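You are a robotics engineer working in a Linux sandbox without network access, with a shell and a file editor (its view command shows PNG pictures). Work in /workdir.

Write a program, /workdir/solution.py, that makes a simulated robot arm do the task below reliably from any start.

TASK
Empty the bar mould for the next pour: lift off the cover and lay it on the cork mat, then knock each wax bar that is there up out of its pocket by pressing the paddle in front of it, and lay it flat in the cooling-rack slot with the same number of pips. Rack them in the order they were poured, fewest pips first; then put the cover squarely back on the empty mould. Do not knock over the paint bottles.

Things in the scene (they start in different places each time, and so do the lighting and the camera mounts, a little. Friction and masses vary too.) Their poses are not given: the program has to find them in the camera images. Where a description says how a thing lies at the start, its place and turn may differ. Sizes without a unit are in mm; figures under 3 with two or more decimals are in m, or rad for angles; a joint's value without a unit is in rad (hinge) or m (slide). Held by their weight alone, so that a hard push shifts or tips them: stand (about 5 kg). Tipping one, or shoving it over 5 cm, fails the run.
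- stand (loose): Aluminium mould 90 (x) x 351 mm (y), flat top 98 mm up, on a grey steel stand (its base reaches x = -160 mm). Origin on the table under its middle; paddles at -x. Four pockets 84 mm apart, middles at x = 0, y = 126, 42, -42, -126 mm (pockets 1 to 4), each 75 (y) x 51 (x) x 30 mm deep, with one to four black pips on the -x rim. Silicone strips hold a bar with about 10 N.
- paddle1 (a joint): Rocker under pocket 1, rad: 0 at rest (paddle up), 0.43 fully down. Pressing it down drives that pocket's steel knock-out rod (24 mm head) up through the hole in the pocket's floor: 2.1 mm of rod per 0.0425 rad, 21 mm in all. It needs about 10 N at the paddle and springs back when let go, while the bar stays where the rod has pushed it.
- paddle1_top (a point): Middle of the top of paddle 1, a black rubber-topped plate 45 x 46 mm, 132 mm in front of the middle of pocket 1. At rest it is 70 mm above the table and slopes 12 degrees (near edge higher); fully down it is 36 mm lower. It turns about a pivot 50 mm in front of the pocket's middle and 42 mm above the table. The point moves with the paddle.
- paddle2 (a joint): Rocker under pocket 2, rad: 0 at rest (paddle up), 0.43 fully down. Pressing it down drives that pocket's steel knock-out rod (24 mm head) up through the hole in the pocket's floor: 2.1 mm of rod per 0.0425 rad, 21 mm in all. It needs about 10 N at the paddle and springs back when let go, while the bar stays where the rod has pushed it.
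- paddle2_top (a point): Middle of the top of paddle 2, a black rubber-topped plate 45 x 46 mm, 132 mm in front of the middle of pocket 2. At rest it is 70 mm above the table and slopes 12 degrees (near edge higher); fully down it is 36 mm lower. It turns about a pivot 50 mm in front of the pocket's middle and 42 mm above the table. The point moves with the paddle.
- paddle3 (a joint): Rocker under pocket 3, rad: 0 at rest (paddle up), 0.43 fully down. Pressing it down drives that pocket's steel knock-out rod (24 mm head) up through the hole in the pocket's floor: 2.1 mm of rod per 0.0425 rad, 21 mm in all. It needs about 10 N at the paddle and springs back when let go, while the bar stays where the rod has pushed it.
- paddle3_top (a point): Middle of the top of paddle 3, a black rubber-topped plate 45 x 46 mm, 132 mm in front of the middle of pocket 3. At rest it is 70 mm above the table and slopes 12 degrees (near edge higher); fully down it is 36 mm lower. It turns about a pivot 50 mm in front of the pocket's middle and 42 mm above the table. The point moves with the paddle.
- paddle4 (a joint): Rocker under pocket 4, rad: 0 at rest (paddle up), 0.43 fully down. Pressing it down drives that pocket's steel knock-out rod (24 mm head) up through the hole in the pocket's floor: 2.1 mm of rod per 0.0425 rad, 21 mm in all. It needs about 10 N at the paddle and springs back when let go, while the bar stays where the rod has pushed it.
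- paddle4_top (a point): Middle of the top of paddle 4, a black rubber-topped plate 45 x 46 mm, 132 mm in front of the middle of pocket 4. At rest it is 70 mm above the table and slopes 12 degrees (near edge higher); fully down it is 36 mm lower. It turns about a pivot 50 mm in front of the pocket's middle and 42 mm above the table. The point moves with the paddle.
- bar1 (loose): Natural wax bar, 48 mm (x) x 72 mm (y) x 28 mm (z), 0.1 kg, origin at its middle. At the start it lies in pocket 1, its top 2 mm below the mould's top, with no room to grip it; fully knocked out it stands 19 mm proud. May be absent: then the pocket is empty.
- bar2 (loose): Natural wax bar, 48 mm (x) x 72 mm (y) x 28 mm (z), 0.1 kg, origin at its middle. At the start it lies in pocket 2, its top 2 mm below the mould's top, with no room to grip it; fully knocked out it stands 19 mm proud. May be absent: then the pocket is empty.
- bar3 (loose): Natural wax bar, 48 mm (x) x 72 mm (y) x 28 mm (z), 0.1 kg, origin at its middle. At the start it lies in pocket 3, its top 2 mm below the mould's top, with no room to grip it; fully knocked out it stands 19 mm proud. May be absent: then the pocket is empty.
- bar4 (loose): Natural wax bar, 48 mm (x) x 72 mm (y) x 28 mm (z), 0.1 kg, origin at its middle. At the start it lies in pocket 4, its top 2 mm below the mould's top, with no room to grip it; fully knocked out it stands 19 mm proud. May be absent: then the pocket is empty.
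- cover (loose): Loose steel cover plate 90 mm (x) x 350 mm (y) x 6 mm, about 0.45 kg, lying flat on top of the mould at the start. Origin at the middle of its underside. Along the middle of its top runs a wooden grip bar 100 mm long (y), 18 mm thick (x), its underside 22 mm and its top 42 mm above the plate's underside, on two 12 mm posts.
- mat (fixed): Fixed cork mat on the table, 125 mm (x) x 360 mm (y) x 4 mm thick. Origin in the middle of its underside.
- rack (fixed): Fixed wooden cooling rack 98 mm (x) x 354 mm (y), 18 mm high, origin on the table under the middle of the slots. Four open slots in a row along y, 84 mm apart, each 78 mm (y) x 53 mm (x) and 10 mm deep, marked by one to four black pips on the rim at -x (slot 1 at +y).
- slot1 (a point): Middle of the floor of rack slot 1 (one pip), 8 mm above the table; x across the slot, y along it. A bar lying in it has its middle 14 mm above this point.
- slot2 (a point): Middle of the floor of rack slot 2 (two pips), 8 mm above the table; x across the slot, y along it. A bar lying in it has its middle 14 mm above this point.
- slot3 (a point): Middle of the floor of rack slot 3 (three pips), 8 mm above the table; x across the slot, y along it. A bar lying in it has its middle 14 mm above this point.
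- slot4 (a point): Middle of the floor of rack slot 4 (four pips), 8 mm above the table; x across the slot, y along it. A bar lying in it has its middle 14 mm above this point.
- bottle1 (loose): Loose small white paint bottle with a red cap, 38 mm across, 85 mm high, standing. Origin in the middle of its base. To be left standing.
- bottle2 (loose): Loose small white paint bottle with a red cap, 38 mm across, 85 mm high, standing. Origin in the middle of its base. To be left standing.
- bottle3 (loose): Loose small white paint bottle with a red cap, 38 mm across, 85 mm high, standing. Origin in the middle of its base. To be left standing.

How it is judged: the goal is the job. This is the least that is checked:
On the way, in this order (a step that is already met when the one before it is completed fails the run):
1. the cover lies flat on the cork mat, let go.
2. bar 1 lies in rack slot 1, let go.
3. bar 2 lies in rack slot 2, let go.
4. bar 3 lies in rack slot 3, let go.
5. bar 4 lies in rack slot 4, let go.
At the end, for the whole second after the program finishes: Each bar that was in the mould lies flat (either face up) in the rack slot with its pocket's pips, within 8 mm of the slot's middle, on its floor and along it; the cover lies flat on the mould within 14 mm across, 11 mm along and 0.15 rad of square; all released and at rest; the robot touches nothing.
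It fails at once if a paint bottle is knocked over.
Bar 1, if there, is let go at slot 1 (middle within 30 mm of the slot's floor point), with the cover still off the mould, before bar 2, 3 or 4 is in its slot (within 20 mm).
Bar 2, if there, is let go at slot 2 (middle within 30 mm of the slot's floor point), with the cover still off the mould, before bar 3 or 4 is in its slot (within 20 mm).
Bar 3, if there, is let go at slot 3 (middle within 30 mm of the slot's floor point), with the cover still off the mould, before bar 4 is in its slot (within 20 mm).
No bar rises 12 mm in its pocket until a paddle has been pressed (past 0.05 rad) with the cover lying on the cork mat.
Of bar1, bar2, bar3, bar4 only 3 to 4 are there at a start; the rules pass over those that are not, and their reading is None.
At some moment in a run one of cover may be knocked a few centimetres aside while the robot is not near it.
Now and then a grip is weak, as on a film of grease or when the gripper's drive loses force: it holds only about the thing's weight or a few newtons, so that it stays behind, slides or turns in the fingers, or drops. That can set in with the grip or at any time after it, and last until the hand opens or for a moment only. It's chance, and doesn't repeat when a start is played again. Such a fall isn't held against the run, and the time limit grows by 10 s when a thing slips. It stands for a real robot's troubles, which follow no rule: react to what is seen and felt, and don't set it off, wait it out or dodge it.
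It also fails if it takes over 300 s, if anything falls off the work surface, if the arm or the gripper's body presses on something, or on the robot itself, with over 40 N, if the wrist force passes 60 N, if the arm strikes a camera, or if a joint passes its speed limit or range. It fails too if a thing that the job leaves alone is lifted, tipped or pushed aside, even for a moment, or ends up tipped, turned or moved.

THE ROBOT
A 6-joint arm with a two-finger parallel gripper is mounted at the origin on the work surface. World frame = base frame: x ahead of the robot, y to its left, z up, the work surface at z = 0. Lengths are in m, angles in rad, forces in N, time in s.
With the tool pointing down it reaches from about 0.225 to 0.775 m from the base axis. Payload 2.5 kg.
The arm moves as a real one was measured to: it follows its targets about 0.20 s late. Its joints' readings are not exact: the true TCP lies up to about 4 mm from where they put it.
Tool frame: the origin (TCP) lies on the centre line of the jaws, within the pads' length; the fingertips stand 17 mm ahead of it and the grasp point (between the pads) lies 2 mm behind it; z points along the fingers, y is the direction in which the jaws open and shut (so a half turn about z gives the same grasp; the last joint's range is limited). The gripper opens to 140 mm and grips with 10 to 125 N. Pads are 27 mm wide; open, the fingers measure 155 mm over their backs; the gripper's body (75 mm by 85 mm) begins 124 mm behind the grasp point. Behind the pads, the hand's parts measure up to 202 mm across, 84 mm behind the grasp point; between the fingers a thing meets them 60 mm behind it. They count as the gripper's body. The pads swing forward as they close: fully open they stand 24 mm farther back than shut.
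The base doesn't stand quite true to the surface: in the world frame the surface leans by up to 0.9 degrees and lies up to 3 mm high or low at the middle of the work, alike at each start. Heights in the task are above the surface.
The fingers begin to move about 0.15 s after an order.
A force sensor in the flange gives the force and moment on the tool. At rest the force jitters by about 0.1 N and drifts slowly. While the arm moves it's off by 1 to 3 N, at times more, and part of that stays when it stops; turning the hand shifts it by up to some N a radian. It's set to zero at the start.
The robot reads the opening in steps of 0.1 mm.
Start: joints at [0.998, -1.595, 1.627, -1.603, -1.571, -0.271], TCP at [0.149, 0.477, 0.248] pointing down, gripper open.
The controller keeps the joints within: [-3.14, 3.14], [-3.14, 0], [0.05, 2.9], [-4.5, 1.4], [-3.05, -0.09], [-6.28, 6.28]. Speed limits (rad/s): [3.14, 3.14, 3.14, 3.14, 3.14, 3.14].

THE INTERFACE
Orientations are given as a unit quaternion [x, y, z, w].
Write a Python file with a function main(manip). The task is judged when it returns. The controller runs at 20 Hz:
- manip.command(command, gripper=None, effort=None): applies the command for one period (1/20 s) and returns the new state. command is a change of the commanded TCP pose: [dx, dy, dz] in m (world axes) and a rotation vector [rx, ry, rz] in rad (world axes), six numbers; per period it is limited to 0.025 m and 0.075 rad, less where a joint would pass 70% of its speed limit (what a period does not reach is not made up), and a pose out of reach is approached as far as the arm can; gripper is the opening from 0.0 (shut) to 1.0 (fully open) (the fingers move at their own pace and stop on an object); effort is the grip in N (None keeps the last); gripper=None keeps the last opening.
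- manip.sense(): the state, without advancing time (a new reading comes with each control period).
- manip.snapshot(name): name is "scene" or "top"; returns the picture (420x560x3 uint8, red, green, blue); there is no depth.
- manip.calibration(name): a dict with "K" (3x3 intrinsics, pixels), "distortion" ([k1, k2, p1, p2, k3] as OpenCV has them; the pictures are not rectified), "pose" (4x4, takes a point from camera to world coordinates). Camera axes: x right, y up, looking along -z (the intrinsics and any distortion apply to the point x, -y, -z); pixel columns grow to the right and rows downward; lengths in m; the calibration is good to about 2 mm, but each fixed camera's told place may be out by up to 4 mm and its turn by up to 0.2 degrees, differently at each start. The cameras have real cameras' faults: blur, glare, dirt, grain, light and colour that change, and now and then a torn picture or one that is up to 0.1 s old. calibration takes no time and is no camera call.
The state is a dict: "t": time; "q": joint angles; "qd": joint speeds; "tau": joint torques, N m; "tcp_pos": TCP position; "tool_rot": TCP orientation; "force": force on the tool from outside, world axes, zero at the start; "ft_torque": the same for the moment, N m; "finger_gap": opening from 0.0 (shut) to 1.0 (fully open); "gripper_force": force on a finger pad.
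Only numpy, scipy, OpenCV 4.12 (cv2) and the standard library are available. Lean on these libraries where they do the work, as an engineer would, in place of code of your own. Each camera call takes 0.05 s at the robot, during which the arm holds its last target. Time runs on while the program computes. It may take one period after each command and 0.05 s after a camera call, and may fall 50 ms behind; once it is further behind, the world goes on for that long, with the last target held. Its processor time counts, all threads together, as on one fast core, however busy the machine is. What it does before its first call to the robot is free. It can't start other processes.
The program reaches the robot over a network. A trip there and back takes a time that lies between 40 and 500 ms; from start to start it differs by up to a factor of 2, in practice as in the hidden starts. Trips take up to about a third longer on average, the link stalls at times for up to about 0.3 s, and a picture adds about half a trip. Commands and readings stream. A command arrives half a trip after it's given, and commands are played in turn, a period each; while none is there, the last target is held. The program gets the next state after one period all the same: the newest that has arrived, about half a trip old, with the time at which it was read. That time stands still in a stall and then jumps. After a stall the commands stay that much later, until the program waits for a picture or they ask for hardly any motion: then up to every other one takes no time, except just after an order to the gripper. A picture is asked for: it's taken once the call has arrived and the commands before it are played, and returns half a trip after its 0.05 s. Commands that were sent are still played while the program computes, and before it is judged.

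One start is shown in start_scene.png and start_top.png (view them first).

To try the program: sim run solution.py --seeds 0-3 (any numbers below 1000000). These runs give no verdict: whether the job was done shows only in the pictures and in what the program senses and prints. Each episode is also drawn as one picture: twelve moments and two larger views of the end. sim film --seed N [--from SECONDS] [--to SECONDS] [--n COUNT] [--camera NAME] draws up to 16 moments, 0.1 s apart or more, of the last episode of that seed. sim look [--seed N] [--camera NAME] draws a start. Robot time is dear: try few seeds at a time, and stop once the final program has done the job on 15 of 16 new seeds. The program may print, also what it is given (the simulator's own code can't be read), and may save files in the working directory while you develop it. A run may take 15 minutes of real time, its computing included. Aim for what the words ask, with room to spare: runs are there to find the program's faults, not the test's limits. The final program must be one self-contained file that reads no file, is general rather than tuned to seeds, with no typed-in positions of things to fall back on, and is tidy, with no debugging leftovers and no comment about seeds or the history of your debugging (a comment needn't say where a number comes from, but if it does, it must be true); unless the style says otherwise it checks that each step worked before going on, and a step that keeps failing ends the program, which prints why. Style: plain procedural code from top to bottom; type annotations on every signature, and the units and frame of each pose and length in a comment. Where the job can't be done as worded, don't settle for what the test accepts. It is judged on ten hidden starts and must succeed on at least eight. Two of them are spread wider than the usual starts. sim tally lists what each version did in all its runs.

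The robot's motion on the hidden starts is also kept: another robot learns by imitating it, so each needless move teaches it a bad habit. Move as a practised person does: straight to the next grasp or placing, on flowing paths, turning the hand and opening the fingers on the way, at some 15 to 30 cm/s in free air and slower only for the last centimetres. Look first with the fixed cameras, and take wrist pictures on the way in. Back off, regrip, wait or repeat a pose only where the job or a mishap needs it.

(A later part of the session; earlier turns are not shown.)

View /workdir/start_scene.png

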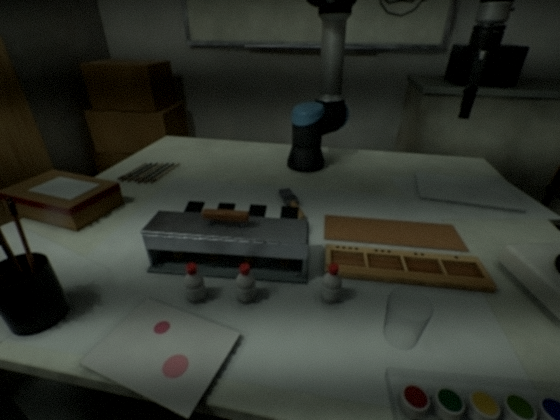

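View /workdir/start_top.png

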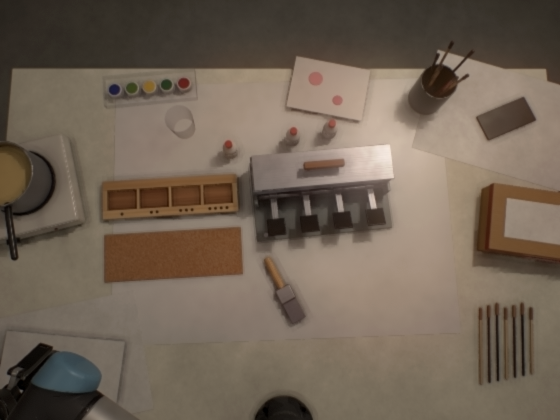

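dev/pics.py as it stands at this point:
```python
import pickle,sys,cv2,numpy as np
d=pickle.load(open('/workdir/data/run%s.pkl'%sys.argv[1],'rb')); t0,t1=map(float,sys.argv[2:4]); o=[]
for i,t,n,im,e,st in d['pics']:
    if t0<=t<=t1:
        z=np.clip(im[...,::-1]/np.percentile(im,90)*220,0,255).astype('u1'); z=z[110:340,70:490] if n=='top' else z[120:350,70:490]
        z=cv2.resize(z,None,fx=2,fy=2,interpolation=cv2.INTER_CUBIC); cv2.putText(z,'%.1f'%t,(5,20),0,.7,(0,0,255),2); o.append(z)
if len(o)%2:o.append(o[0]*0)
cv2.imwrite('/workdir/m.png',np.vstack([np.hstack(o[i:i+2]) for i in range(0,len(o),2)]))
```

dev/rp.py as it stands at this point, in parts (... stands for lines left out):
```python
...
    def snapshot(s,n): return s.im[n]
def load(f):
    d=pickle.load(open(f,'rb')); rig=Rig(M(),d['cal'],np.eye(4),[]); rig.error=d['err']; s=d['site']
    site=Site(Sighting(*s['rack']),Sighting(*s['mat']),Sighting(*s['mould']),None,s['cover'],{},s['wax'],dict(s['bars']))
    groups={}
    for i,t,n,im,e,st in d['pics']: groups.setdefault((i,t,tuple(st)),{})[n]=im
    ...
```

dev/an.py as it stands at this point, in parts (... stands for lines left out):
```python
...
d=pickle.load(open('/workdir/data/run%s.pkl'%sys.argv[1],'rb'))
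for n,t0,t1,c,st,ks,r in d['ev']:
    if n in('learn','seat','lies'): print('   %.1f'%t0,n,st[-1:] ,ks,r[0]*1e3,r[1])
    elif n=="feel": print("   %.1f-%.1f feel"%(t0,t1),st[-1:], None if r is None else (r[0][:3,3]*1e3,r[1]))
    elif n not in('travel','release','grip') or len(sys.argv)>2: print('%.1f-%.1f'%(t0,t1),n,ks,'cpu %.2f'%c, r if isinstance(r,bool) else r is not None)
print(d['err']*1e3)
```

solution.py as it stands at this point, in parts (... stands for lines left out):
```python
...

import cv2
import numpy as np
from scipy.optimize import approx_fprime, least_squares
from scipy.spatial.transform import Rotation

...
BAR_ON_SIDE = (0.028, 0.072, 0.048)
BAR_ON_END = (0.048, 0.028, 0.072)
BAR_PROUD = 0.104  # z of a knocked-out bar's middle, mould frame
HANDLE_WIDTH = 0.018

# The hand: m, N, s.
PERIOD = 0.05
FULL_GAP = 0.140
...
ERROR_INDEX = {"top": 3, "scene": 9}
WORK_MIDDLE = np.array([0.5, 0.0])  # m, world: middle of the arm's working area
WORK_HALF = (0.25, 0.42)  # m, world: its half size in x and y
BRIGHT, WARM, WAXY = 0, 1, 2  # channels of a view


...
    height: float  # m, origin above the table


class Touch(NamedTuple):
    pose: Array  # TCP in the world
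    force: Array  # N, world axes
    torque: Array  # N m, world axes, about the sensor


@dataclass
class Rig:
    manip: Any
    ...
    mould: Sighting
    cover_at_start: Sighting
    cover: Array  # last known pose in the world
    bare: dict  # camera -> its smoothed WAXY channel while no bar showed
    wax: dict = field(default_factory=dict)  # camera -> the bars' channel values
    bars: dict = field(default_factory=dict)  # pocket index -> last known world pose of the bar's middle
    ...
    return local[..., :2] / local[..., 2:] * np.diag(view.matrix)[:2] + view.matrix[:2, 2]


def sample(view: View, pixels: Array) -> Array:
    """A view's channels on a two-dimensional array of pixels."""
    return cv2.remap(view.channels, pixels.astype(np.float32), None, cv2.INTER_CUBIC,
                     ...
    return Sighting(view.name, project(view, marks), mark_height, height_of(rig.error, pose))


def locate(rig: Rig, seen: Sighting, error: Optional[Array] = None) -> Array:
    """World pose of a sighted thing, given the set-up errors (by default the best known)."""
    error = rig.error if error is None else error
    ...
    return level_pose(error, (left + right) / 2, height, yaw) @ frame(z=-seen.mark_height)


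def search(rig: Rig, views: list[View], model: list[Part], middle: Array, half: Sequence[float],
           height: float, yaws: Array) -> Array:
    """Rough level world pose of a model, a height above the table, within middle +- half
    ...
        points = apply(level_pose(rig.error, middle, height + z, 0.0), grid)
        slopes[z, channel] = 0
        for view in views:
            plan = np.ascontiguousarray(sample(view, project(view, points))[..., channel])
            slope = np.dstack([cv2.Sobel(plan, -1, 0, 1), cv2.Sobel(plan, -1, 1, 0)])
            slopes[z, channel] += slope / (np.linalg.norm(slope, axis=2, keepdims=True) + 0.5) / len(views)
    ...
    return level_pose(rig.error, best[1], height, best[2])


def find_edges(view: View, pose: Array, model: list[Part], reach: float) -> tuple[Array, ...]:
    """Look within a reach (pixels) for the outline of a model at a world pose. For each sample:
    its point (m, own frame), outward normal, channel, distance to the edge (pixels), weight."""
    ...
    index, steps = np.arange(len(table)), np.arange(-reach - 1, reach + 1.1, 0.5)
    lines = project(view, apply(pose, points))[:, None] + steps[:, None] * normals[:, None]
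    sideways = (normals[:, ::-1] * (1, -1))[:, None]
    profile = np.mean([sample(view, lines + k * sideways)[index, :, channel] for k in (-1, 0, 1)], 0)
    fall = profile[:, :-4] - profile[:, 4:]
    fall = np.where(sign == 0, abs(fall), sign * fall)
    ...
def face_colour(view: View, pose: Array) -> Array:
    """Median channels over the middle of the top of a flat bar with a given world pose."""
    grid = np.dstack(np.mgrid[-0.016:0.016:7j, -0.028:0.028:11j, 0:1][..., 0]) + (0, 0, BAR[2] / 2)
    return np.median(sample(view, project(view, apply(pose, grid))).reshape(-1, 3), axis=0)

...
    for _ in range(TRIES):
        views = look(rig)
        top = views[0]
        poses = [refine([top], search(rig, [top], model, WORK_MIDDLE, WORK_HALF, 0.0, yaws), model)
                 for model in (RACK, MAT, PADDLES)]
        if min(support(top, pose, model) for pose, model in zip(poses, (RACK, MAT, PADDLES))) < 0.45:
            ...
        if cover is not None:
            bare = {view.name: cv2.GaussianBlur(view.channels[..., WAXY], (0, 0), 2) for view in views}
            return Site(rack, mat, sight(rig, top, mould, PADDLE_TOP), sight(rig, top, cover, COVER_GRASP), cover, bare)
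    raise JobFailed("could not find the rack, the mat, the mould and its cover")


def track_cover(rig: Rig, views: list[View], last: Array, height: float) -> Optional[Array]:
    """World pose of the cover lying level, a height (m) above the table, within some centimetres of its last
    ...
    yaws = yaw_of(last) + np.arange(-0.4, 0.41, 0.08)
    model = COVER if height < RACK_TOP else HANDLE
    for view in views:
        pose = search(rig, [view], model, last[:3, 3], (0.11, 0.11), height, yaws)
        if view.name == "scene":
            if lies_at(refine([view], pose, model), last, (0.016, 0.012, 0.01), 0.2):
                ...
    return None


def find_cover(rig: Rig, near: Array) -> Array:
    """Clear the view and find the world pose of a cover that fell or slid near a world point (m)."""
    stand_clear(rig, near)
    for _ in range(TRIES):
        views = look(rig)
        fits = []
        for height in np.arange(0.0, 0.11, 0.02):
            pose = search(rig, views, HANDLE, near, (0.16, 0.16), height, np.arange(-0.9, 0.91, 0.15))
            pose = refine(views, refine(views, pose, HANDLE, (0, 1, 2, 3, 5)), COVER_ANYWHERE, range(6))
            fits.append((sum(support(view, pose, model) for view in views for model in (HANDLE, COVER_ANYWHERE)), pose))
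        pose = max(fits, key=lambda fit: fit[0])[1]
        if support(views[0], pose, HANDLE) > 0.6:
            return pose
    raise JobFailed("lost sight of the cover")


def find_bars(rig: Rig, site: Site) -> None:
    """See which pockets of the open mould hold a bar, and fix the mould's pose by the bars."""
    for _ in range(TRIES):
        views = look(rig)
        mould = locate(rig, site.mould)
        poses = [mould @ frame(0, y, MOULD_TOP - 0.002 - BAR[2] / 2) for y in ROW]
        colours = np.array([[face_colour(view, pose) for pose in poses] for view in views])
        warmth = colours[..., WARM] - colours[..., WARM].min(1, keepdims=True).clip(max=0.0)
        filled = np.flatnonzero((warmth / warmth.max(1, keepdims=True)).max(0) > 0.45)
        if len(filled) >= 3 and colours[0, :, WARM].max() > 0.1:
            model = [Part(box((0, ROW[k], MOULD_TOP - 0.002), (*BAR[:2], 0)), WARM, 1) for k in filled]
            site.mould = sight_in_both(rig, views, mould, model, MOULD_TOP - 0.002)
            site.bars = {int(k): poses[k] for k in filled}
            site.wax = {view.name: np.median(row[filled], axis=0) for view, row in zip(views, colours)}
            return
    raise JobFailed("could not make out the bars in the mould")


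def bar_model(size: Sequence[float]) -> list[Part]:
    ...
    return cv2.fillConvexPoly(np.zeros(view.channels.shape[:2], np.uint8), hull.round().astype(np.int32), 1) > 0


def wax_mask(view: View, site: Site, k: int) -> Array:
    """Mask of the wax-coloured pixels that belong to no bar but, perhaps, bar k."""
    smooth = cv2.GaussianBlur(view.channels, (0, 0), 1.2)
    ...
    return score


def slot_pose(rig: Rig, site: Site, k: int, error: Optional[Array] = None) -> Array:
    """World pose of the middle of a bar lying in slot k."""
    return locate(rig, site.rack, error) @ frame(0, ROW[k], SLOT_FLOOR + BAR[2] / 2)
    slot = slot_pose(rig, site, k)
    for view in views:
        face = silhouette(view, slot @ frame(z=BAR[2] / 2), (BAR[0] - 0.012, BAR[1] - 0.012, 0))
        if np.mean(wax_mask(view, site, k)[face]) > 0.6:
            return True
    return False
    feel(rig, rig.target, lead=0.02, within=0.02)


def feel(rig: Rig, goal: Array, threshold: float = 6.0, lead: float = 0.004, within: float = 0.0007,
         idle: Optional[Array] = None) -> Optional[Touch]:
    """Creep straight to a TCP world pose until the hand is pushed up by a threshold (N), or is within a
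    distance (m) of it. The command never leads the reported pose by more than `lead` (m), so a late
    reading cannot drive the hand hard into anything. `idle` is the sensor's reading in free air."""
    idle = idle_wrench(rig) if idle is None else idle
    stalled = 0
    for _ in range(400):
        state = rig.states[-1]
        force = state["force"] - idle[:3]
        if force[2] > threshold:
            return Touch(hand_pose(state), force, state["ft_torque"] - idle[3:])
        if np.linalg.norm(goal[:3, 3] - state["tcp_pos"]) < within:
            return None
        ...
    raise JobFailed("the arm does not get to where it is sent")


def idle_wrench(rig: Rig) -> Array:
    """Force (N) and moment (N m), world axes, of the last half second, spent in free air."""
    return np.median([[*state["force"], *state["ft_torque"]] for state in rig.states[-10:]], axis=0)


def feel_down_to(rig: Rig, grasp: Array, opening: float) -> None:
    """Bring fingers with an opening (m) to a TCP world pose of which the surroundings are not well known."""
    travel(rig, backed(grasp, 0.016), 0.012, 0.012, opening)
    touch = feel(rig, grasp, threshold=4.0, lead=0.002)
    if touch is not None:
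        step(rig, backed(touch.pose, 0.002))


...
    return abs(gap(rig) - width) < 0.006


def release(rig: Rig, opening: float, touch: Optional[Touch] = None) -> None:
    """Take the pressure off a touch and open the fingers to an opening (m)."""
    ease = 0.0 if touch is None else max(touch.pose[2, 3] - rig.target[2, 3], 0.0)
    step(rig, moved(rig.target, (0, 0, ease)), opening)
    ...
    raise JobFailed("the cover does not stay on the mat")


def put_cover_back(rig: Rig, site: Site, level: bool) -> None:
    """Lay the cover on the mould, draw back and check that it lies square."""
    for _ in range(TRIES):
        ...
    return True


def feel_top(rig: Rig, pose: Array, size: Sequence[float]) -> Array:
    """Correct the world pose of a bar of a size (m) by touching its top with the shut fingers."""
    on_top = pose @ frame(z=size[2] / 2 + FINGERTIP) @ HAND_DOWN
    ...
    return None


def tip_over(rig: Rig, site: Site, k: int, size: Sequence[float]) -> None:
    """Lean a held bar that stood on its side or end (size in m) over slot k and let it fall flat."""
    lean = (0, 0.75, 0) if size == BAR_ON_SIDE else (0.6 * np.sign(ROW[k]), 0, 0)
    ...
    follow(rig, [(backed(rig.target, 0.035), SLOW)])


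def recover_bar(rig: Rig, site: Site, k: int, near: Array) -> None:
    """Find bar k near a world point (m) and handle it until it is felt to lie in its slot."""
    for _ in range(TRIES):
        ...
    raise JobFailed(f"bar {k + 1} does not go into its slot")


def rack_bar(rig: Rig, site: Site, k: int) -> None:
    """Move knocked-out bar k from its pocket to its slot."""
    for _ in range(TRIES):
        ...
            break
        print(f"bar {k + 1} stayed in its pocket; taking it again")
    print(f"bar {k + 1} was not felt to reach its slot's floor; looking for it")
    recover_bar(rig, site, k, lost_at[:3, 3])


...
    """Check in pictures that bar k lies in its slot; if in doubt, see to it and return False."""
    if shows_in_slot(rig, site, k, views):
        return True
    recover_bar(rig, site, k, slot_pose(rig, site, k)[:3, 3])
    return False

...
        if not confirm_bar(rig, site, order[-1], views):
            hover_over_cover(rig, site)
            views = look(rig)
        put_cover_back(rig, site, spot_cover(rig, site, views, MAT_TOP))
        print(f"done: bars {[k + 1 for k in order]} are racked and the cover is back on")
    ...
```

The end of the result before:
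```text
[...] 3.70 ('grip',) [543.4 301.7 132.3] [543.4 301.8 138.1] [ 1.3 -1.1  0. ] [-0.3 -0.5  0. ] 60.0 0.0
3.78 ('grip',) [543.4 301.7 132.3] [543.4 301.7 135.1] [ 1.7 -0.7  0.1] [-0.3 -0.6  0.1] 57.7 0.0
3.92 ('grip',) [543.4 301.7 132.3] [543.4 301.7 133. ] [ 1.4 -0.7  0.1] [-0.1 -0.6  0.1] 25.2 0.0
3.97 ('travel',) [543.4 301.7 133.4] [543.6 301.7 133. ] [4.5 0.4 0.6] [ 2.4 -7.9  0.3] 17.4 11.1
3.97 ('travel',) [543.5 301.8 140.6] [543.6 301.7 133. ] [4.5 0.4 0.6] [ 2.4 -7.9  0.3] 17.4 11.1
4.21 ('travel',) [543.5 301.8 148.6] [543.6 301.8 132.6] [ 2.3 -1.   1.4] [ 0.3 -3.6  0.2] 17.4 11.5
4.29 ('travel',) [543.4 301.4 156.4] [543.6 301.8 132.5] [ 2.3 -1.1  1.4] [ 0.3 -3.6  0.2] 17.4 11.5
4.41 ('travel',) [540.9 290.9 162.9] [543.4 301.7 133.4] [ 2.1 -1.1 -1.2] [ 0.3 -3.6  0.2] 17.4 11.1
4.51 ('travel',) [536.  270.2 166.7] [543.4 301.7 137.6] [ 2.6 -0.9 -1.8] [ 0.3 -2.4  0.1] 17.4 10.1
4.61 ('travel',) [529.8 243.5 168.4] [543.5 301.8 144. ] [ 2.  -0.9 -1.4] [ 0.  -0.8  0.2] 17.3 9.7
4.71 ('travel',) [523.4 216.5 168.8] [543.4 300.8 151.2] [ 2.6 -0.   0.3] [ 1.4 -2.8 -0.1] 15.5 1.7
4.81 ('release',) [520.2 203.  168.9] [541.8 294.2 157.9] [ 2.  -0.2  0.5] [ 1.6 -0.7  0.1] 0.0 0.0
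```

```bash
cd /workdir/dev; mkdir -p keep; cp ../data/run{9909,17030,49593,26672}.pkl keep/; cat > t7.py <<'E'
from rp import *
for f,T in(('keep/run9909.pkl',8),('keep/run26672.pkl',8)):
  d,rig,site,G=load(f)
  for t,st,views in G:
    if 'find_cover' not in st: continue
    near=[x for x in d['log'] if x[2]['t']<t and x[2]['gripper_force']>5][-1][2]['tcp_pos']; print(t,near)
    for height in np.arange(0.0, 0.11, 0.02):
        p = search(rig, views, HANDLE, near, (0.16, 0.16), height, np.arange(-0.9, 0.91, 0.15))
        q=refine(views, p, HANDLE, (0, 1, 2, 3, 5)); r = refine(views, q, COVER_ANYWHERE, range(6))
        print(*[np.r_[relative(np.eye(4),x)]*1e3 for x in(p,q,r)],[round(support(v,r,m),2) for v in views for m in(HANDLE,COVER_ANYWHERE)])
E
python t7.py; cd ..; python dev/pics.py 26672 8 21
```

View /workdir/m.png

```text
8.3917 [0.5 0.  0.2]
[515.2 141.8  -1.6  -7.8  -0.9   0. ] [517.  140.7   3.2 -54.6  -0.9 -21.9] [519.9 143.3  10.3  -3.7  10.3 -33.7] [0.0, 0.34, 0.78, 0.25]
[625.2 131.8  18.6  -7.8  -0.9   0. ] [624.2 128.7  14.  -19.   -0.9 -39. ] [614.1 130.7  12.3 -48.7 150.5  15.3] [0.04, 0.23, 0.44, 0.55]
[570.2 141.8  38.4  -7.8  -0.9   0. ] [ 556.7  138.3   33.7 -200.5    7.   160.8] [ 557.1  132.8   40.5 -204.9  237.6  113.3] [0.0, 0.16, 0.8, 0.29]
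[605.2 141.8  58.5  -7.8  -0.9   0. ] [612.1 138.7  67.7 -41.2  -1.3 -40.4] [609.1 142.4  67.7 -84.2 -10.1 -44.1] [0.17, 0.08, 0.71, 0.4]
[ 575.2 -103.2   80.3   -7.9   -0.3  150. ] [ 577.8 -100.6   74.3    8.3    1.   167.9] [ 572.2 -100.6   73.1  -23.9  201.1  172.2] [0.48, 0.44, 0.85, 0.68]
[660.2 136.8  98.6  -7.8  -0.9   0. ] [ 660.4  139.   103.4 -106.3    2.9   53.8] [ 660.7  138.   100.5 -157.7    1.3   74. ] [0.0, 0.08, 0.63, 0.43]
9.8833 [0.5 0.1 0.2]
[483.3  46.2  -3.1  -9.2  -4.5 150. ] [483.4  48.1  12.3  14.6  -2.8 126.6] [484.9  56.3   5.8 -33.7 -57.8 131.3] [0.79, 0.8, 0.0, 0.26]
[483.3  46.2  16.9  -9.2  -4.5 150. ] [481.5  47.3  27.9  14.7  -2.9 126.3] [481.8  55.   30.4  58.4 -40.  139.9] [0.85, 0.85, 0.06, 0.38]
[478.3  46.2  36.8  -9.2  -4.5 150. ] [479.1  52.2  42.2 174.1   9.5 145.6] [480.7  52.3  43.2 176.7 -45.8 150.6] [0.96, 0.89, 1.0, 0.58]
[478.3  46.2  56.8  -8.8  -5.2   0. ] [479.4  52.   42.2 169.2  -0.5 143.9] [480.7  52.3  43.1 176.6 -45.4 150.6] [0.96, 0.89, 1.0, 0.58]
[473.3  46.2  76.8  -9.2  -4.5 150. ] [476.4  45.7  69.6   7.5  -3.4 129. ] [477.3  49.7  74.3 -19.1 -68.5 133. ] [0.86, 0.75, 0.01, 0.27]
[473.3  46.2  96.8  -9.2  -4.5 150. ] [475.   44.   82.2 -22.2  -5.5 126.1] [476.5  50.   80.1 -62.3 -74.6 129.2] [0.84, 0.74, 0.01, 0.21]
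20.3 [ 0.4 -0.1  0.2]
[ 466.2 -127.8   -1.7   -8.8   -5.2    0. ] [ 468.2 -129.1   -0.3  -22.5   -5.2    4.2] [ 468.4 -127.2    6.5   -8.   -28.5    7.6] [1.0, 0.82, 0.5, 0.79]
[ 461.2 -122.8   18.2   -8.8   -5.2    0. ] [ 466.8 -127.9   12.7  -33.    -5.1    3.5] [ 468.4 -127.2    6.4   -7.1  -25.3    7.3] [1.0, 0.84, 0.5, 0.8]
[ 531.2 -112.8   38.5   -8.8   -5.2    0. ] [ 536.4 -104.7   42.6   74.4   -6.3  -90.2] [ 537.1 -100.2   47.6   69.3  -22.2 -114. ] [0.34, 0.15, 0.46, 0.43]
[ 461.2 -122.8   58.2   -8.8   -5.2    0. ] [ 463.3 -126.2   44.6 -114.4   -5.3   -4.1] [ 464.1 -126.3   50.4  -90.4  -50.1    6.3] [0.97, 0.72, 0.0, 0.2]
[ 461.2 -117.8   78.2   -8.8   -5.2    0. ] [ 461.  -122.7   65.1 -112.2   -5.3   -3.8] [ 461.8 -125.7   72.  -130.6  -50.3    4.5] [0.93, 0.71, 0.0, 0.2]
[ 456.2 -117.8   98.2   -8.8   -5.2    0. ] [ 458.4 -118.1   89.1  -96.    -5.3   -2.9] [ 460.  -126.9   87.3  -37.7  -42.1   12.4] [0.81, 0.68, 0.0, 0.29]
217.0583 [0.5 0.3 0.1]
[565.3 331.7  -5.2  -8.8  -5.2   0. ] [565.7 331.4 -11.  -24.   -2.1 136.7] [562.8 330.2  -6.4  -8.9  56.8 133.2] [0.93, 0.58, 0.16, 0.39]
[560.3 326.7  14.8  -8.8  -5.2   0. ] [561.1 327.3  12.4 -24.3  -4.8 136.7] [560.2 328.1   7.2  -5.5  52.1 133.7] [1.0, 0.56, 0.0, 0.33]
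[555.3 321.7  34.8  -9.2  -4.5 150. ] [556.8 323.8  33.3  43.7  -0.6 153.4] [554.1 319.9  37.4 -14.8  59.7 131.3] [1.0, 0.53, 0.0, 0.47]
[555.3 316.7  54.8  -9.2  -4.5 150. ] [553.3 316.   53.8 -36.   -6.5 136.1] [548.1 314.7  60.2 -15.6 115.9 134.1] [1.0, 0.66, 0.0, 0.46]
[515.3 316.7  74.6  -9.2  -4.5 150. ] [526.4 315.8  79.1 109.1   2.5 -60.4] [524.7 310.8  82.7  72.2 174.8  17.1] [0.06, 0.19, 0.79, 0.56]
[550.3 306.7  94.9  -9.2  -4.5 150. ] [546.4 306.7  89.8  -6.6  -4.4 140.8] [541.5 304.7  92.1 -13.7 141.  136.9] [1.0, 0.75, 0.62, 0.6]
```

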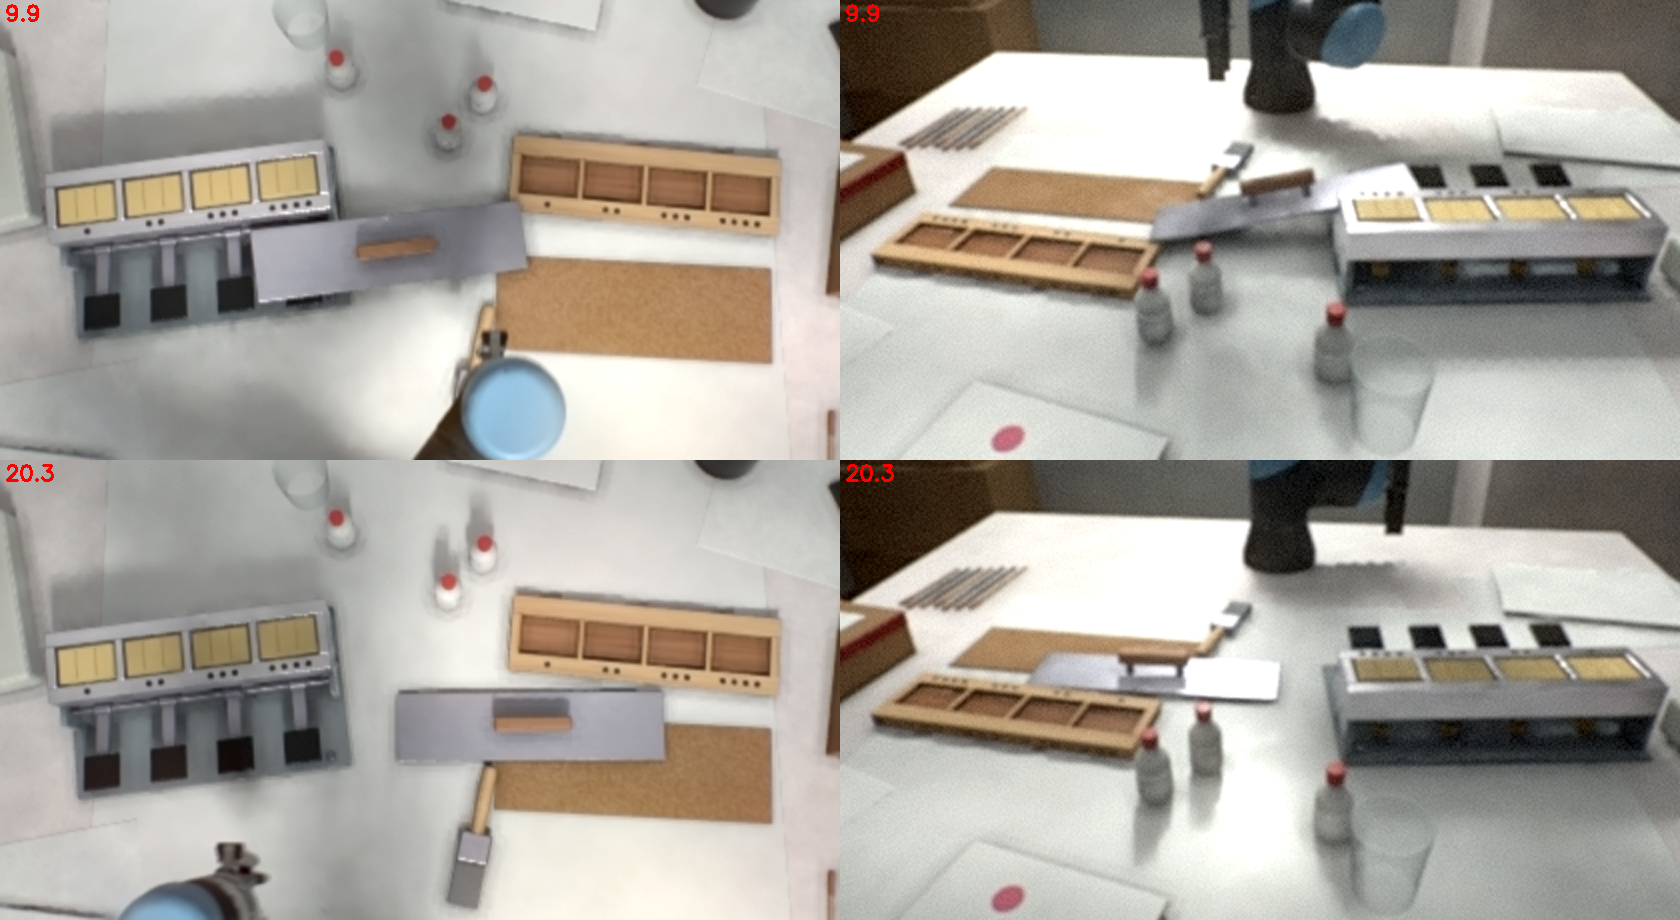

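```bash
cd /workdir; python - <<'E'
s=open('solution.py').read()
def rep(a,b,n=1):
    global s
    assert s.count(a)>=1,a
    s=s.replace(a,b)
def block(a,b,new):
    global s
    i=s.index(a); j=s.index(b,i); s=s[:i]+new+s[j:]
rep("from scipy.optimize","from scipy.ndimage import maximum_filter\nfrom scipy.optimize")
block("def search(","def find_edges",'''def plan_grid(half: Array) -> Array:
    """Points (m) of a plan view that reaches a number of cells each way in x and y from its middle."""
    return CELL * np.dstack(np.mgrid[-half[0]:half[0] + 1, -half[1]:half[1] + 1, 0:1][..., 0])


def peaks(rig: Rig, scores: Array, middle: Array, height: float, yaws: Array, count: int) -> list[Array]:
    """Level world poses, a height (m) above the table, at the best peaks of scores by yaw and by
    cell of a plan view about a world point (m)."""
    best = scores.max(0)
    cells = np.argwhere(best == maximum_filter(best, 9))
    cells = cells[np.argsort(-best[tuple(cells.T)])[:count]]
    return [level_pose(rig.error, middle[:2] + CELL * (cell - np.array(best.shape) // 2), height,
                       yaws[scores[:, cell[0], cell[1]].argmax()]) for cell in cells]


def search(rig: Rig, view: View, model: list[Part], middle: Array, half: Sequence[float], height: float,
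           yaws: Array, count: int = 1) -> list[Array]:
    """Rough level world poses of a model, best first, a height (m) above the table and within middle +- half
    (m, world): its edges are correlated with a plan view of the picture at each part's height."""
    groups: dict = {}
    for part in model:
        low, high = part.corners.min(0), part.corners.max(0)
        group = groups.setdefault((round(float(high[2] + low[2]) / 2, 3), part.channel), [])
        for axis in (0, 1):
            for edge, inward in ((low, 1), (high, -1)):
                along = np.arange(low[1 - axis] + CELL / 2, high[1 - axis], CELL)
                rows = np.zeros((len(along), 2, 2))  # place on the edge, and the gradient expected there
                rows[:, 0, axis], rows[:, 0, 1 - axis] = edge[axis], along
                rows[:, 1, axis] = inward * part.sign / np.sqrt(len(along))  # short edges count too
                group.extend(rows)
    scores = 0
    for (z, channel), rows in groups.items():
        turned = np.array([np.array(rows) @ frame(turn=(0, 0, yaw))[:2, :2].T for yaw in yaws])
        pad = np.ceil(abs(turned[:, :, 0]).max((0, 1)) / CELL).astype(int)
        grid = plan_grid(np.ceil(np.array(half) / CELL).astype(int) + pad)
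        points = apply(level_pose(rig.error, middle, height + z, 0.0), grid)
        plan = sample(view.channels[..., channel], project(view, points))
        slope = np.dstack([cv2.Sobel(plan, -1, 0, 1), cv2.Sobel(plan, -1, 1, 0)])
        slope /= np.linalg.norm(slope, axis=2, keepdims=True) + 0.5
        templates = np.zeros((len(yaws), *(2 * pad + 1), 2), np.float32)
        for template, edges in zip(templates, turned):
            np.add.at(template, tuple((np.round(edges[:, 0] / CELL).astype(int) + pad).T), edges[:, 1])
        scores = scores + np.array([cv2.matchTemplate(slope, template, cv2.TM_CCORR) for template in templates])
    return peaks(rig, scores, middle, height, yaws, count)


''')
rep("BRIGHT, WARM, WAXY = 0","CELL = 0.005  # m, of a plan view\nBRIGHT, WARM, WAXY = 0")
block("def sample(","def cast",'''def sample(image: Array, pixels: Array) -> Array:
    """An image's values on a two-dimensional array of pixels."""
    return cv2.remap(image, pixels.astype(np.float32), None, cv2.INTER_CUBIC, borderMode=cv2.BORDER_REPLICATE)


''')
rep("sample(view, lines","sample(view.channels, lines"); rep("sample(view, project","sample(view.channels, project")
rep("search(rig, [top], model, WORK_MIDDLE, WORK_HALF, 0.0, yaws), model)","search(rig, top, model, WORK_MIDDLE, WORK_HALF, 0.0, yaws)[0], model)")
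rep("pose = search(rig, [view], model, last[:3, 3], (0.11, 0.11), height, yaws)","pose = search(rig, view, model, last[:3, 3], (0.11, 0.11), height, yaws)[0]")
block("            bare = {","    raise JobFailed(\"could not find the rack",'''            bare = {view.name: cv2.GaussianBlur(view.channels[..., WAXY], (0, 0), 1.5) for view in views}
            red = np.argwhere((bare["top"] < -0.25) & (top.channels[..., WARM] > 0.3))[:, ::-1]
            return Site(rack, mat, sight(rig, top, mould, PADDLE_TOP), sight(rig, top, cover, COVER_GRASP), cover,
                        cast(rig, "top", red, BOTTLE_TOP, rig.error), bare)
''')
rep("    bare: dict  #","    caps: Array  # m, world: points on the bottles' red caps\n    bare: dict  #")
rep("HANDLE_WIDTH = 0.018\n","HANDLE_WIDTH = 0.018\nBOTTLE_TOP = 0.085\n")
block("def find_cover","def find_bars",'''def find_cover(rig: Rig, near: Array) -> Array:
    """Clear the view and find the world pose of a cover that fell or slid near a world point (m).
    The top camera gives the ray to its grip bar, the scene camera how far along it and at what slant."""
    def shown(pose: Array) -> float:
        return sum(support(view, pose, model) for view in views for model in (HANDLE, COVER_ANYWHERE))

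    stand_clear(rig, near)
    for _ in range(TRIES):
        views = top, scene = look(rig)
        fits = []
        for rough in search(rig, top, HANDLE, near, (0.2, 0.3), 0.05, np.arange(-0.9, 0.91, 0.1), 5):
            rough = refine([top], rough, HANDLE)
            if support(top, rough, HANDLE) < 0.6:
                continue
            pixel = project(top, apply(rough, [(0, 0, COVER_GRASP)]))
            guesses = [level_pose(rig.error, cast(rig, "top", pixel, height, rig.error)[0], height, yaw_of(rough))
                       @ frame(turn=(slant, 0, 0)) @ frame(z=-COVER_GRASP)
                       for height in COVER_GRASP + np.arange(0, 0.115, 0.007) for slant in np.arange(-0.3, 0.31, 0.15)]
            for guess in sorted(guesses, key=lambda pose: -support(scene, pose, COVER_ANYWHERE[:1]))[:3]:
                fits.append(refine(views, refine(views, guess, HANDLE, (0, 1, 2, 3, 5)), COVER_ANYWHERE, range(6)))
        if fits and shown(max(fits, key=shown)) > 2.0:
            return square_up(rig, max(fits, key=shown))
    raise JobFailed("lost sight of the cover")


def square_up(rig: Rig, pose: Array) -> Array:
    """A fitted world pose without its slight tilts: they are mostly noise, and the jaws right a thing about y."""
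    level = level_pose(rig.error, pose[:3, 3], height_of(rig.error, pose), yaw_of(pose))
    turn = relative(level, pose)[1]
    return level @ frame(turn=turn * (abs(turn) > (0.06, 0.3, 0.0)))


'''.replace("COVER_ANYWHERE[:1]","HANDLE"))
block("def wax_mask","def slot_pose",'''def wax_map(view: View, site: Site, k: int) -> Array:
    """Per pixel: 1 for wax that can only be bar k, 0 for wax where another bar lies, -1 for no wax."""
    smooth, wax = cv2.GaussianBlur(view.channels, (0, 0), 1.2), site.wax[view.name]
    behind = np.clip(site.bare[view.name], 0, 0.8 * wax[WAXY])
    is_wax = (smooth[..., WAXY] > (wax[WAXY] + behind) / 2) & (smooth[..., WARM] > 0.4 * wax[WARM])
    values = np.where(is_wax, 1, -1).astype(np.float32)
    for other, pose in site.bars.items():
        if other != k:
            values[is_wax & silhouette(view, pose, np.add(BAR, 0.004))] = 0
    return values


def ground(rig: Rig, site: Site, points: Array) -> Array:
    """Height (m) above the table of the mould, the paddles, the rack or the grip bar under world points (m)."""
    mould, heights = locate(rig, site.mould), np.zeros(points.shape[:-1])
    for pose, half, height in ((locate(rig, site.rack), (0.049, 0.177), RACK_TOP),
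                               (site.cover, (0.009, 0.05), MAT_TOP + 0.042),
                               (mould @ frame(-0.1), (0.056, 0.15), PADDLE_TOP), (mould, (0.045, 0.176), MOULD_TOP)):
        heights[np.all(abs(apply(np.linalg.inv(pose), points)[..., :2]) < half, axis=-1)] = height
    return heights


def room_at(rig: Rig, site: Site, points: Array) -> float:
    """The least level distance (m) from world points (m) to the mould or a bottle."""
    outside = abs(apply(np.linalg.inv(locate(rig, site.mould)), points)[:, :2]) - (0.045, 0.176)
    to_caps = np.linalg.norm(points[:, None, :2] - site.caps[:, :2], axis=2)
    return min(np.linalg.norm(outside.clip(min=0), axis=1).min(), to_caps.min(initial=1.0) - 0.01)


def guess_bar(rig: Rig, site: Site, top: View, wax: Array, near: Array, size: Sequence[float], base: float) -> Array:
    """The level world pose that best covers the wax near a world point (m), for a bar of a size (m) whose
    underside is a height `base` (m) above the table, in places where something could bear it there."""
    points = apply(level_pose(rig.error, near, base + size[2], 0.0), plan_grid(np.array([40, 50])))
    plan, yaws, scores = sample(wax, project(top, points)), np.arange(-1.5, 1.6, 0.2), []
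    for yaw in yaws:
        local = abs(plan_grid(np.array([9, 9])) @ frame(turn=(0, 0, yaw))[:3, :2])
        template = np.clip((np.divide(size[:2], 2) - local) / CELL + 0.5, 0, 1).prod(2)
        scores.append(cv2.filter2D(plan, -1, template.astype(np.float32)))
    unborne = abs(base + 0.005 - ground(rig, site, points)) > 0.026
    return peaks(rig, np.array(scores) - 1e3 * unborne, near, base + size[2] / 2, yaws, 1)[0]


def find_bar(rig: Rig, site: Site, k: int, near: Array) -> tuple[Array, Sequence[float]]:
    """Clear the view and find bar k near a world point (m): its middle's world pose, its size as it lies."""
    def overlap(fit: tuple[Array, Sequence[float]]) -> float:
        score = 0.0
        for view, wax in zip(views, maps):
            inside, around = silhouette(view, *fit), silhouette(view, fit[0], (0.1, 0.1, 0.08))
            hits = np.count_nonzero(wax[inside] > 0)
            score += hits / (np.count_nonzero(wax[inside] < 0) + np.count_nonzero(wax[around] > 0) + 30)
        return score

    stand_clear(rig, near)
    for _ in range(TRIES):
        views = look(rig)
        maps = [wax_map(view, site, k) for view in views]
        fits = [(guess_bar(rig, site, views[0], maps[0], near, size, base), size)
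                for size in (BAR, BAR_ON_SIDE, BAR_ON_END) for base in (0.0, 0.014, 0.055, 0.07, 0.085, 0.098)]
        fits = [(refine(views, pose, bar_model(size), range(6)), size)
                for pose, size in sorted(fits, key=overlap)[-6:]]
        pose, size = max(fits, key=lambda fit: overlap(fit) + support(views[0], fit[0], bar_model(fit[1])) / 2)
        if overlap((pose, size)) > 0.4:
            return square_up(rig, pose), size
    raise JobFailed(f"lost sight of bar {k + 1}")


''')
rep("np.mean(wax_mask(view, site, k)[face]) > 0.6","np.mean(wax_map(view, site, k)[face] > 0) > 0.6")
rep('''class Touch(NamedTuple):
    pose: Array  # TCP in the world
    force: Array  # N, world axes
    torque: Array  # N m, world axes, about the sensor


''','')
rep("Optional[Touch]","Optional[Array]"); s=s.replace("touch.pose","touch")
rep("""        force = state["force"] - idle[:3]
        if force[2] > threshold:
            return Touch(hand_pose(state), force, state["ft_torque"] - idle[3:])""","""        if state["force"][2] - idle[2] > threshold:
            return hand_pose(state)""")
block("def feel(","    idle = idle_wrench(rig) if",'''def feel(rig: Rig, goal: Array, threshold: float = 6.0, lead: float = 0.004, within: float = 0.0007,
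         idle: Optional[Array] = None) -> Optional[Array]:
    """Creep straight to a TCP world pose. Returns the TCP's world pose if the hand is pushed up by a threshold (N)
    over the `idle` force (N, world axes), or None on getting within a distance (m) of the goal. The command never
    leads the reported pose by more than `lead` (m), so a late reading cannot drive the hand hard into anything."""
''')
s=s.replace("idle_wrench","idle_force").replace("idle[:3]","idle")
block("def idle_force","def feel_down_to",'''def idle_force(rig: Rig) -> Array:
    """The force reading (N, world axes) of the last half second, spent in free air."""
    return np.median([state["force"] for state in rig.states[-10:]], axis=0)


''')
block("def feel_top","def tip_over",'''def jaw_line(pose: Array, reach: float) -> Array:
    """World points (m) along the x axis of a world pose, a reach (m) each way."""
    return apply(pose, np.linspace(-reach, reach, 9)[:, None] * (1, 0, 0))


def feel_top(rig: Rig, site: Site, pose: Array, size: Sequence[float]) -> Array:
    """Correct the world pose of a bar of a size (m) by touching its top with the shut fingers; ends just over it."""
    facing = max((pose, pose @ frame(turn=(0, 0, -np.copysign(np.pi / 2, yaw_of(pose))))),
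                 key=lambda way: min(room_at(rig, site, jaw_line(way, 0.03)), 0.025))
    on_top = facing @ frame(z=size[2] / 2 + FINGERTIP) @ HAND_DOWN
    under = ground(rig, site, jaw_line(facing, 0.012)).max() + FINGERTIP - height_of(rig.error, on_top)
    travel(rig, backed(on_top, 0.012 + max(under, 0.0)), 0.012, 0.012, 0.0)
    touch = feel(rig, backed(on_top, -0.025), threshold=3.0, lead=0.002)
    follow(rig, [(backed(on_top if touch is None else touch, 0.008), SLOW)])
    if touch is None:
        return pose
    ray = pose[:3, 3] - camera_pose(rig, "top", rig.error)[:3, 3]
    return moved(pose, ray / ray[2] * (touch[2, 3] - on_top[2, 3]))


def drag_clear(rig: Rig, site: Site, pose: Array) -> bool:
    """If a flat bar (world pose) lies on the table too near the mould or a bottle to be gripped, drag it
    out under the shut fingers, which are just over it. Returns whether it was dragged."""
    if height_of(rig.error, pose) > 0.02 or room_at(rig, site, jaw_line(pose, 0.05)) > 0.02:
        return False
    mould, least = locate(rig, site.mould), min(room_at(rig, site, pose[None, :3, 3]) - 0.002, 0.04)
    for distance in np.arange(0.03, 0.16, 0.01):
        for angle in np.arange(8) * np.pi / 4:
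            shift = mould[:3, :2] @ (np.cos(angle), np.sin(angle)) * distance
            way = pose[:3, 3] + np.linspace(0, 1, 12)[:, None] * shift
            swept = np.vstack([way + corner for corner in box((0, 0, 0), BAR)[::2] @ pose[:3, :3].T])
            if (room_at(rig, site, way) > least and np.mean(ground(rig, site, swept) > 0) < 0.1
                    and room_at(rig, site, jaw_line(moved(pose, shift), 0.05)) > 0.028):
                rest(rig, 10)
                touch = feel(rig, backed(rig.target, -0.015), lead=0.0015)
                if touch is not None:
                    pressing = backed(touch, -0.0005)
                    follow(rig, [(pressing, SLOW), (moved(pressing, shift), SLOW / 2)])
                    rest(rig, 6)
                return True
    return False


def off_the_rim(states: list[dict], idle: Array, hand: Array) -> Array:
    """Step (m, x and y of the TCP world pose `hand`) away from the side on which a held bar was borne,
    told by the moment in the readings of one touch."""
    wrenches = np.array([[*state["force"], *state["ft_torque"]] for state in states])
    pressed = wrenches[:, 2] - idle[2] > 3
    free = np.median(wrenches[np.argsort(wrenches[:, 2])[:max(np.sum(~pressed), 1)]], axis=0)
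    force, torque = (wrenches[pressed].mean(0) - free).reshape(2, 3) @ hand[:3, :3]
    torque = torque - np.cross((0, 0, SENSOR_TO_BAR), force)
    borne = np.array([torque[1], -torque[0]]) / (BAR[1], BAR[0])
    return -0.003 * borne / np.linalg.norm(borne)


def lay_in_slot(rig: Rig, site: Site, k: int) -> Optional[Array]:
    """Carry the held flat bar to slot k and lower it in, edging it off the rim if it lands there.
    Returns the TCP's world pose at the touch on the slot's floor, or None if there was none. Does not let go."""
    depth = RACK_TOP - SLOT_FLOOR
    down = bar_grasp(slot_pose(rig, site, k) @ frame(*site.nudge), BAR)
    if not travel(rig, backed(down, depth + 0.005), 0.02, 0.012, held=BAR[0]):
        return None
    idle, aside = idle_force(rig), None
    for _ in range(4):
        begun = len(rig.states) - 1
        # A bar that has met the rim may hang tilted, and has to be pressed level.
        touch = feel(rig, backed(down, -0.008), threshold=4.0 if aside is None else 12.0, idle=idle)
        if touch is None or gap(rig) < BAR[0] - 0.006:
            return None
        above = touch[2, 3] - down[2, 3]
        if above < (0.0045 if aside is None else 0.002):
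            return touch
        print(f"bar {k + 1} met the rim; edging it in")
        lifted = backed(down, above + 0.002)
        step(rig, lifted)
        feel(rig, lifted, threshold=np.inf, lead=0.01, within=0.001)
        if aside is None or above > depth - 0.003:
            aside = off_the_rim(rig.states[begun:], idle, down)
        down = down @ frame(*aside)
        follow(rig, [(backed(down, above + 0.002), SLOW)])
        feel(rig, rig.target, threshold=np.inf, within=0.002)
        if np.linalg.norm(rig.states[-1]["force"][:2] - idle[:2]) > 5:  # against a wall, so it is inside
            follow(rig, [(lifted, SLOW)])
            return None
    return None


''')
block("def recover_bar","def rack_bar",'''def recover_bar(rig: Rig, site: Site, k: int, lost_at: Array) -> None:
    """Find bar k near the TCP world pose at which it was last held, and handle it until it is felt in its slot."""
    for _ in range(TRIES + 1):
        pose, size = find_bar(rig, site, k, lost_at[:3, 3])
        pose = feel_top(rig, site, pose, size)
        slot = site.bars[k] = slot_pose(rig, site, k)
        if size == BAR and lies_at(pose, slot, (0.006, 0.006, 0.003), 0.15):
            return
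        print(f"bar {k + 1} is not in its slot; taking it again")
        if lies_at(pose, lost_at @ HAND_DOWN, (0.009, 0.009, 0.025), 0.15) and lies_at(pose, slot, (0.015,) * 3, 0.15):
            site.nudge = relative(slot, lost_at)[0][:2] - relative(slot, pose)[0][:2]  # let go on the rim
        sunk = locate(rig, site.mould) @ frame(0, ROW[k], BAR_PROUD - 0.017)
        if size == BAR and lies_at(pose, sunk, (0.006, 0.006, 0.012), 0.15):
            knock_out(rig, site, k)
            gripped = take_from_pocket(rig, site, k)
        elif size == BAR and drag_clear(rig, site, pose):
            lost_at = rig.target
            continue
        else:
            feel_down_to(rig, bar_grasp(moved(pose, slot[:3, :2] @ site.nudge), size), size[0] + 0.018)
            gripped = grip(rig, size[0])
        if gripped and size != BAR:
            tip_over(rig, site, k, size)
            lost_at = rig.target
            continue
        touch = lay_in_slot(rig, site, k) if gripped else None
        if touch is not None:
            release(rig, BAR[0] + 0.016, touch)
            return
        lost_at = let_go(rig, size[0])
    raise JobFailed(f"bar {k + 1} does not go into its slot")


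''')
rep("recover_bar(rig, site, k, lost_at[:3, 3])","recover_bar(rig, site, k, lost_at)")
rep("recover_bar(rig, site, k, slot_pose(rig, site, k)[:3, 3])","recover_bar(rig, site, k, bar_grasp(slot_pose(rig, site, k) @ frame(*site.nudge), BAR))")
open('solution.py','w').write(s)
m=open('dev/rp.py').read()
m=m.replace("None,s['cover'],{},","None,s['cover'],s.get('caps'),{},").replace("(0,0),2)","(0,0),1.5)")
open('dev/rp.py','w').write(m)
E
sed -i 's/(r\[0\]\[:3,3\]\*1e3,r\[1\])/r[:3,3]*1e3/' dev/an.py
cat > dev/t7.py <<'E'
from rp import *
import time
S.stand_clear=lambda *a:None
for f in sorted(glob.glob(sys.argv[1])):
  d,rig,site,G=load(f); ks=sorted(site.bars)
  for t,st,views in G:
    held=[x for x in d['log'] if x[2]['t']<t and x[2]['gripper_force']>5 and x[2]['finger_gap']>.1]
    if st[-1]=='survey':
        red = np.argwhere((site.bare["top"] < -0.25) & (views[0].channels[..., WARM] > 0.3))[:, ::-1]; c=cast(rig,'top',red,.085,rig.error); print(f,len(c),np.unique((c[(abs(c[:,1])<.45)&(c[:,0]<.8),:2]*50).round()*2,axis=0).tolist())
    t0=time.time()
    try:
      if st[-1]=='find_cover': print(t,'cover',np.r_[relative(np.eye(4),find_cover(rig,held[-1][2]['tcp_pos']))]*1e3,'%.2f'%(time.time()-t0))
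      if st[-1]=='find_bar':
        k=[e[5][0] for e in d['ev'] if e[0]=='find_bar' and e[2]>=t][0]; m=locate(rig,site.mould)
        site.bars={j:slot_pose(rig,site,j) if j<k else m@frame(0,ROW[j],.082) for j in ks}
        p,sz=find_bar(rig,site,k,held[-1][2]['tcp_pos']); print(t,'bar',k,np.r_[relative(np.eye(4),p)]*1e3,np.r_[relative(slot_pose(rig,site,k),p)]*1e3,sz,'%.2f'%(time.time()-t0))
    except JobFailed as e: print(t,e)
    if st[-1]=='put_cover_back':
        m=locate(rig,site.mould); p=refine(views,search(rig,views[0],HANDLE,m[:3,3],(.11,.11),.098,yaw_of(m)+np.arange(-.4,.41,.08))[0],HANDLE); print('final',support(views[0],p,HANDLE),np.r_[relative(m,p)]*1e3)
E
cd dev; python t7.py 'keep/*.pkl';  python t7.py '../data/run[27]*5.pkl';python t7.py '../data/run7*.pkl'; cd ..; python dev/pics.py 26672 210 220
```

```text
keep/run17030.pkl 528 [[64.0, -2.0], [64.0, -0.0], [66.0, -2.0], [66.0, -0.0], [68.0, 6.0], [68.0, 8.0], [72.0, -2.0], [74.0, -2.0]]
20.3583 bar 0 [ 611.   216.9  106.   -11.    -0.2 -157.5] [-88.7 348.2  88.8   0.    0.    3.9] (0.048, 0.072, 0.028) 0.38
keep/run26672.pkl 672 [[64.0, -2.0], [64.0, -0.0], [68.0, -8.0], [68.0, -6.0], [70.0, -8.0], [70.0, -6.0], [72.0, 12.0], [72.0, 14.0], [74.0, 12.0], [74.0, 14.0]]
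9.8833 cover [480.7  52.3  43.1 172.7   8.8 150.3] 0.17
20.3 cover [ 468.4 -127.2    6.5   -8.8   -5.1    7.5] 0.25
../data/run20395.pkl 666 [[68.0, 6.0], [70.0, 4.0], [70.0, 6.0], [72.0, -18.0], [72.0, -10.0], [72.0, -8.0], [74.0, -18.0], [74.0, -16.0]]
8.225 cover [ 609.  -147.6   95.4   -8.1   -2.3  162.3] 0.18
39.8333 bar 0 [593.9 -22.   94.6  74.6   3.6 145.8] [  42.3 -406.5   75.8   82.6    7.3  178.4] (0.048, 0.072, 0.028) 0.33
53.3 bar 0 [563.6 384.8  12.6  -7.8  -3.  -31.3] [-1.4 -0.3 -3.   0.   0.   1.4] (0.048, 0.072, 0.028) 0.33
../data/run71667.pkl 516 [[70.0, 6.0], [70.0, 8.0], [72.0, 6.0], [72.0, 8.0], [72.0, 14.0], [74.0, -4.0], [74.0, 14.0]]
46.3333 bar 0 [ 544.6 -138.8   22.1   -9.4    3.6   93.7] [-1.4  3.6  3.6  0.  -0.  16. ] (0.048, 0.072, 0.028) 0.35
56.1083 bar 0 [ 548.3 -138.3   23.5   -9.4    3.7  100.5] [ 2.3  3.8  5.  -0.  -0.  22.8] (0.048, 0.072, 0.028) 0.35
65.8333 bar 0 [ 546.9 -138.3   24.3   -9.4    3.6   88.7] [ 0.9  3.9  5.7  0.  -0.  11.1] (0.048, 0.072, 0.028) 0.36
Traceback (most recent call last):
  File "/workdir/dev/t7.py", line 8, in <module>
    if st[-1]=='survey':
       ~~^^^^
IndexError: tuple index out of range
Traceback (most recent call last):
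  File "/workdir/dev/t7.py", line 8, in <module>
    if st[-1]=='survey':
       ~~^^^^
IndexError: tuple index out of range
Traceback (most recent call last):
  File "/workdir/dev/t7.py", line 8, in <module>
    if st[-1]=='survey':
       ~~^^^^
IndexError: tuple index out of range
```

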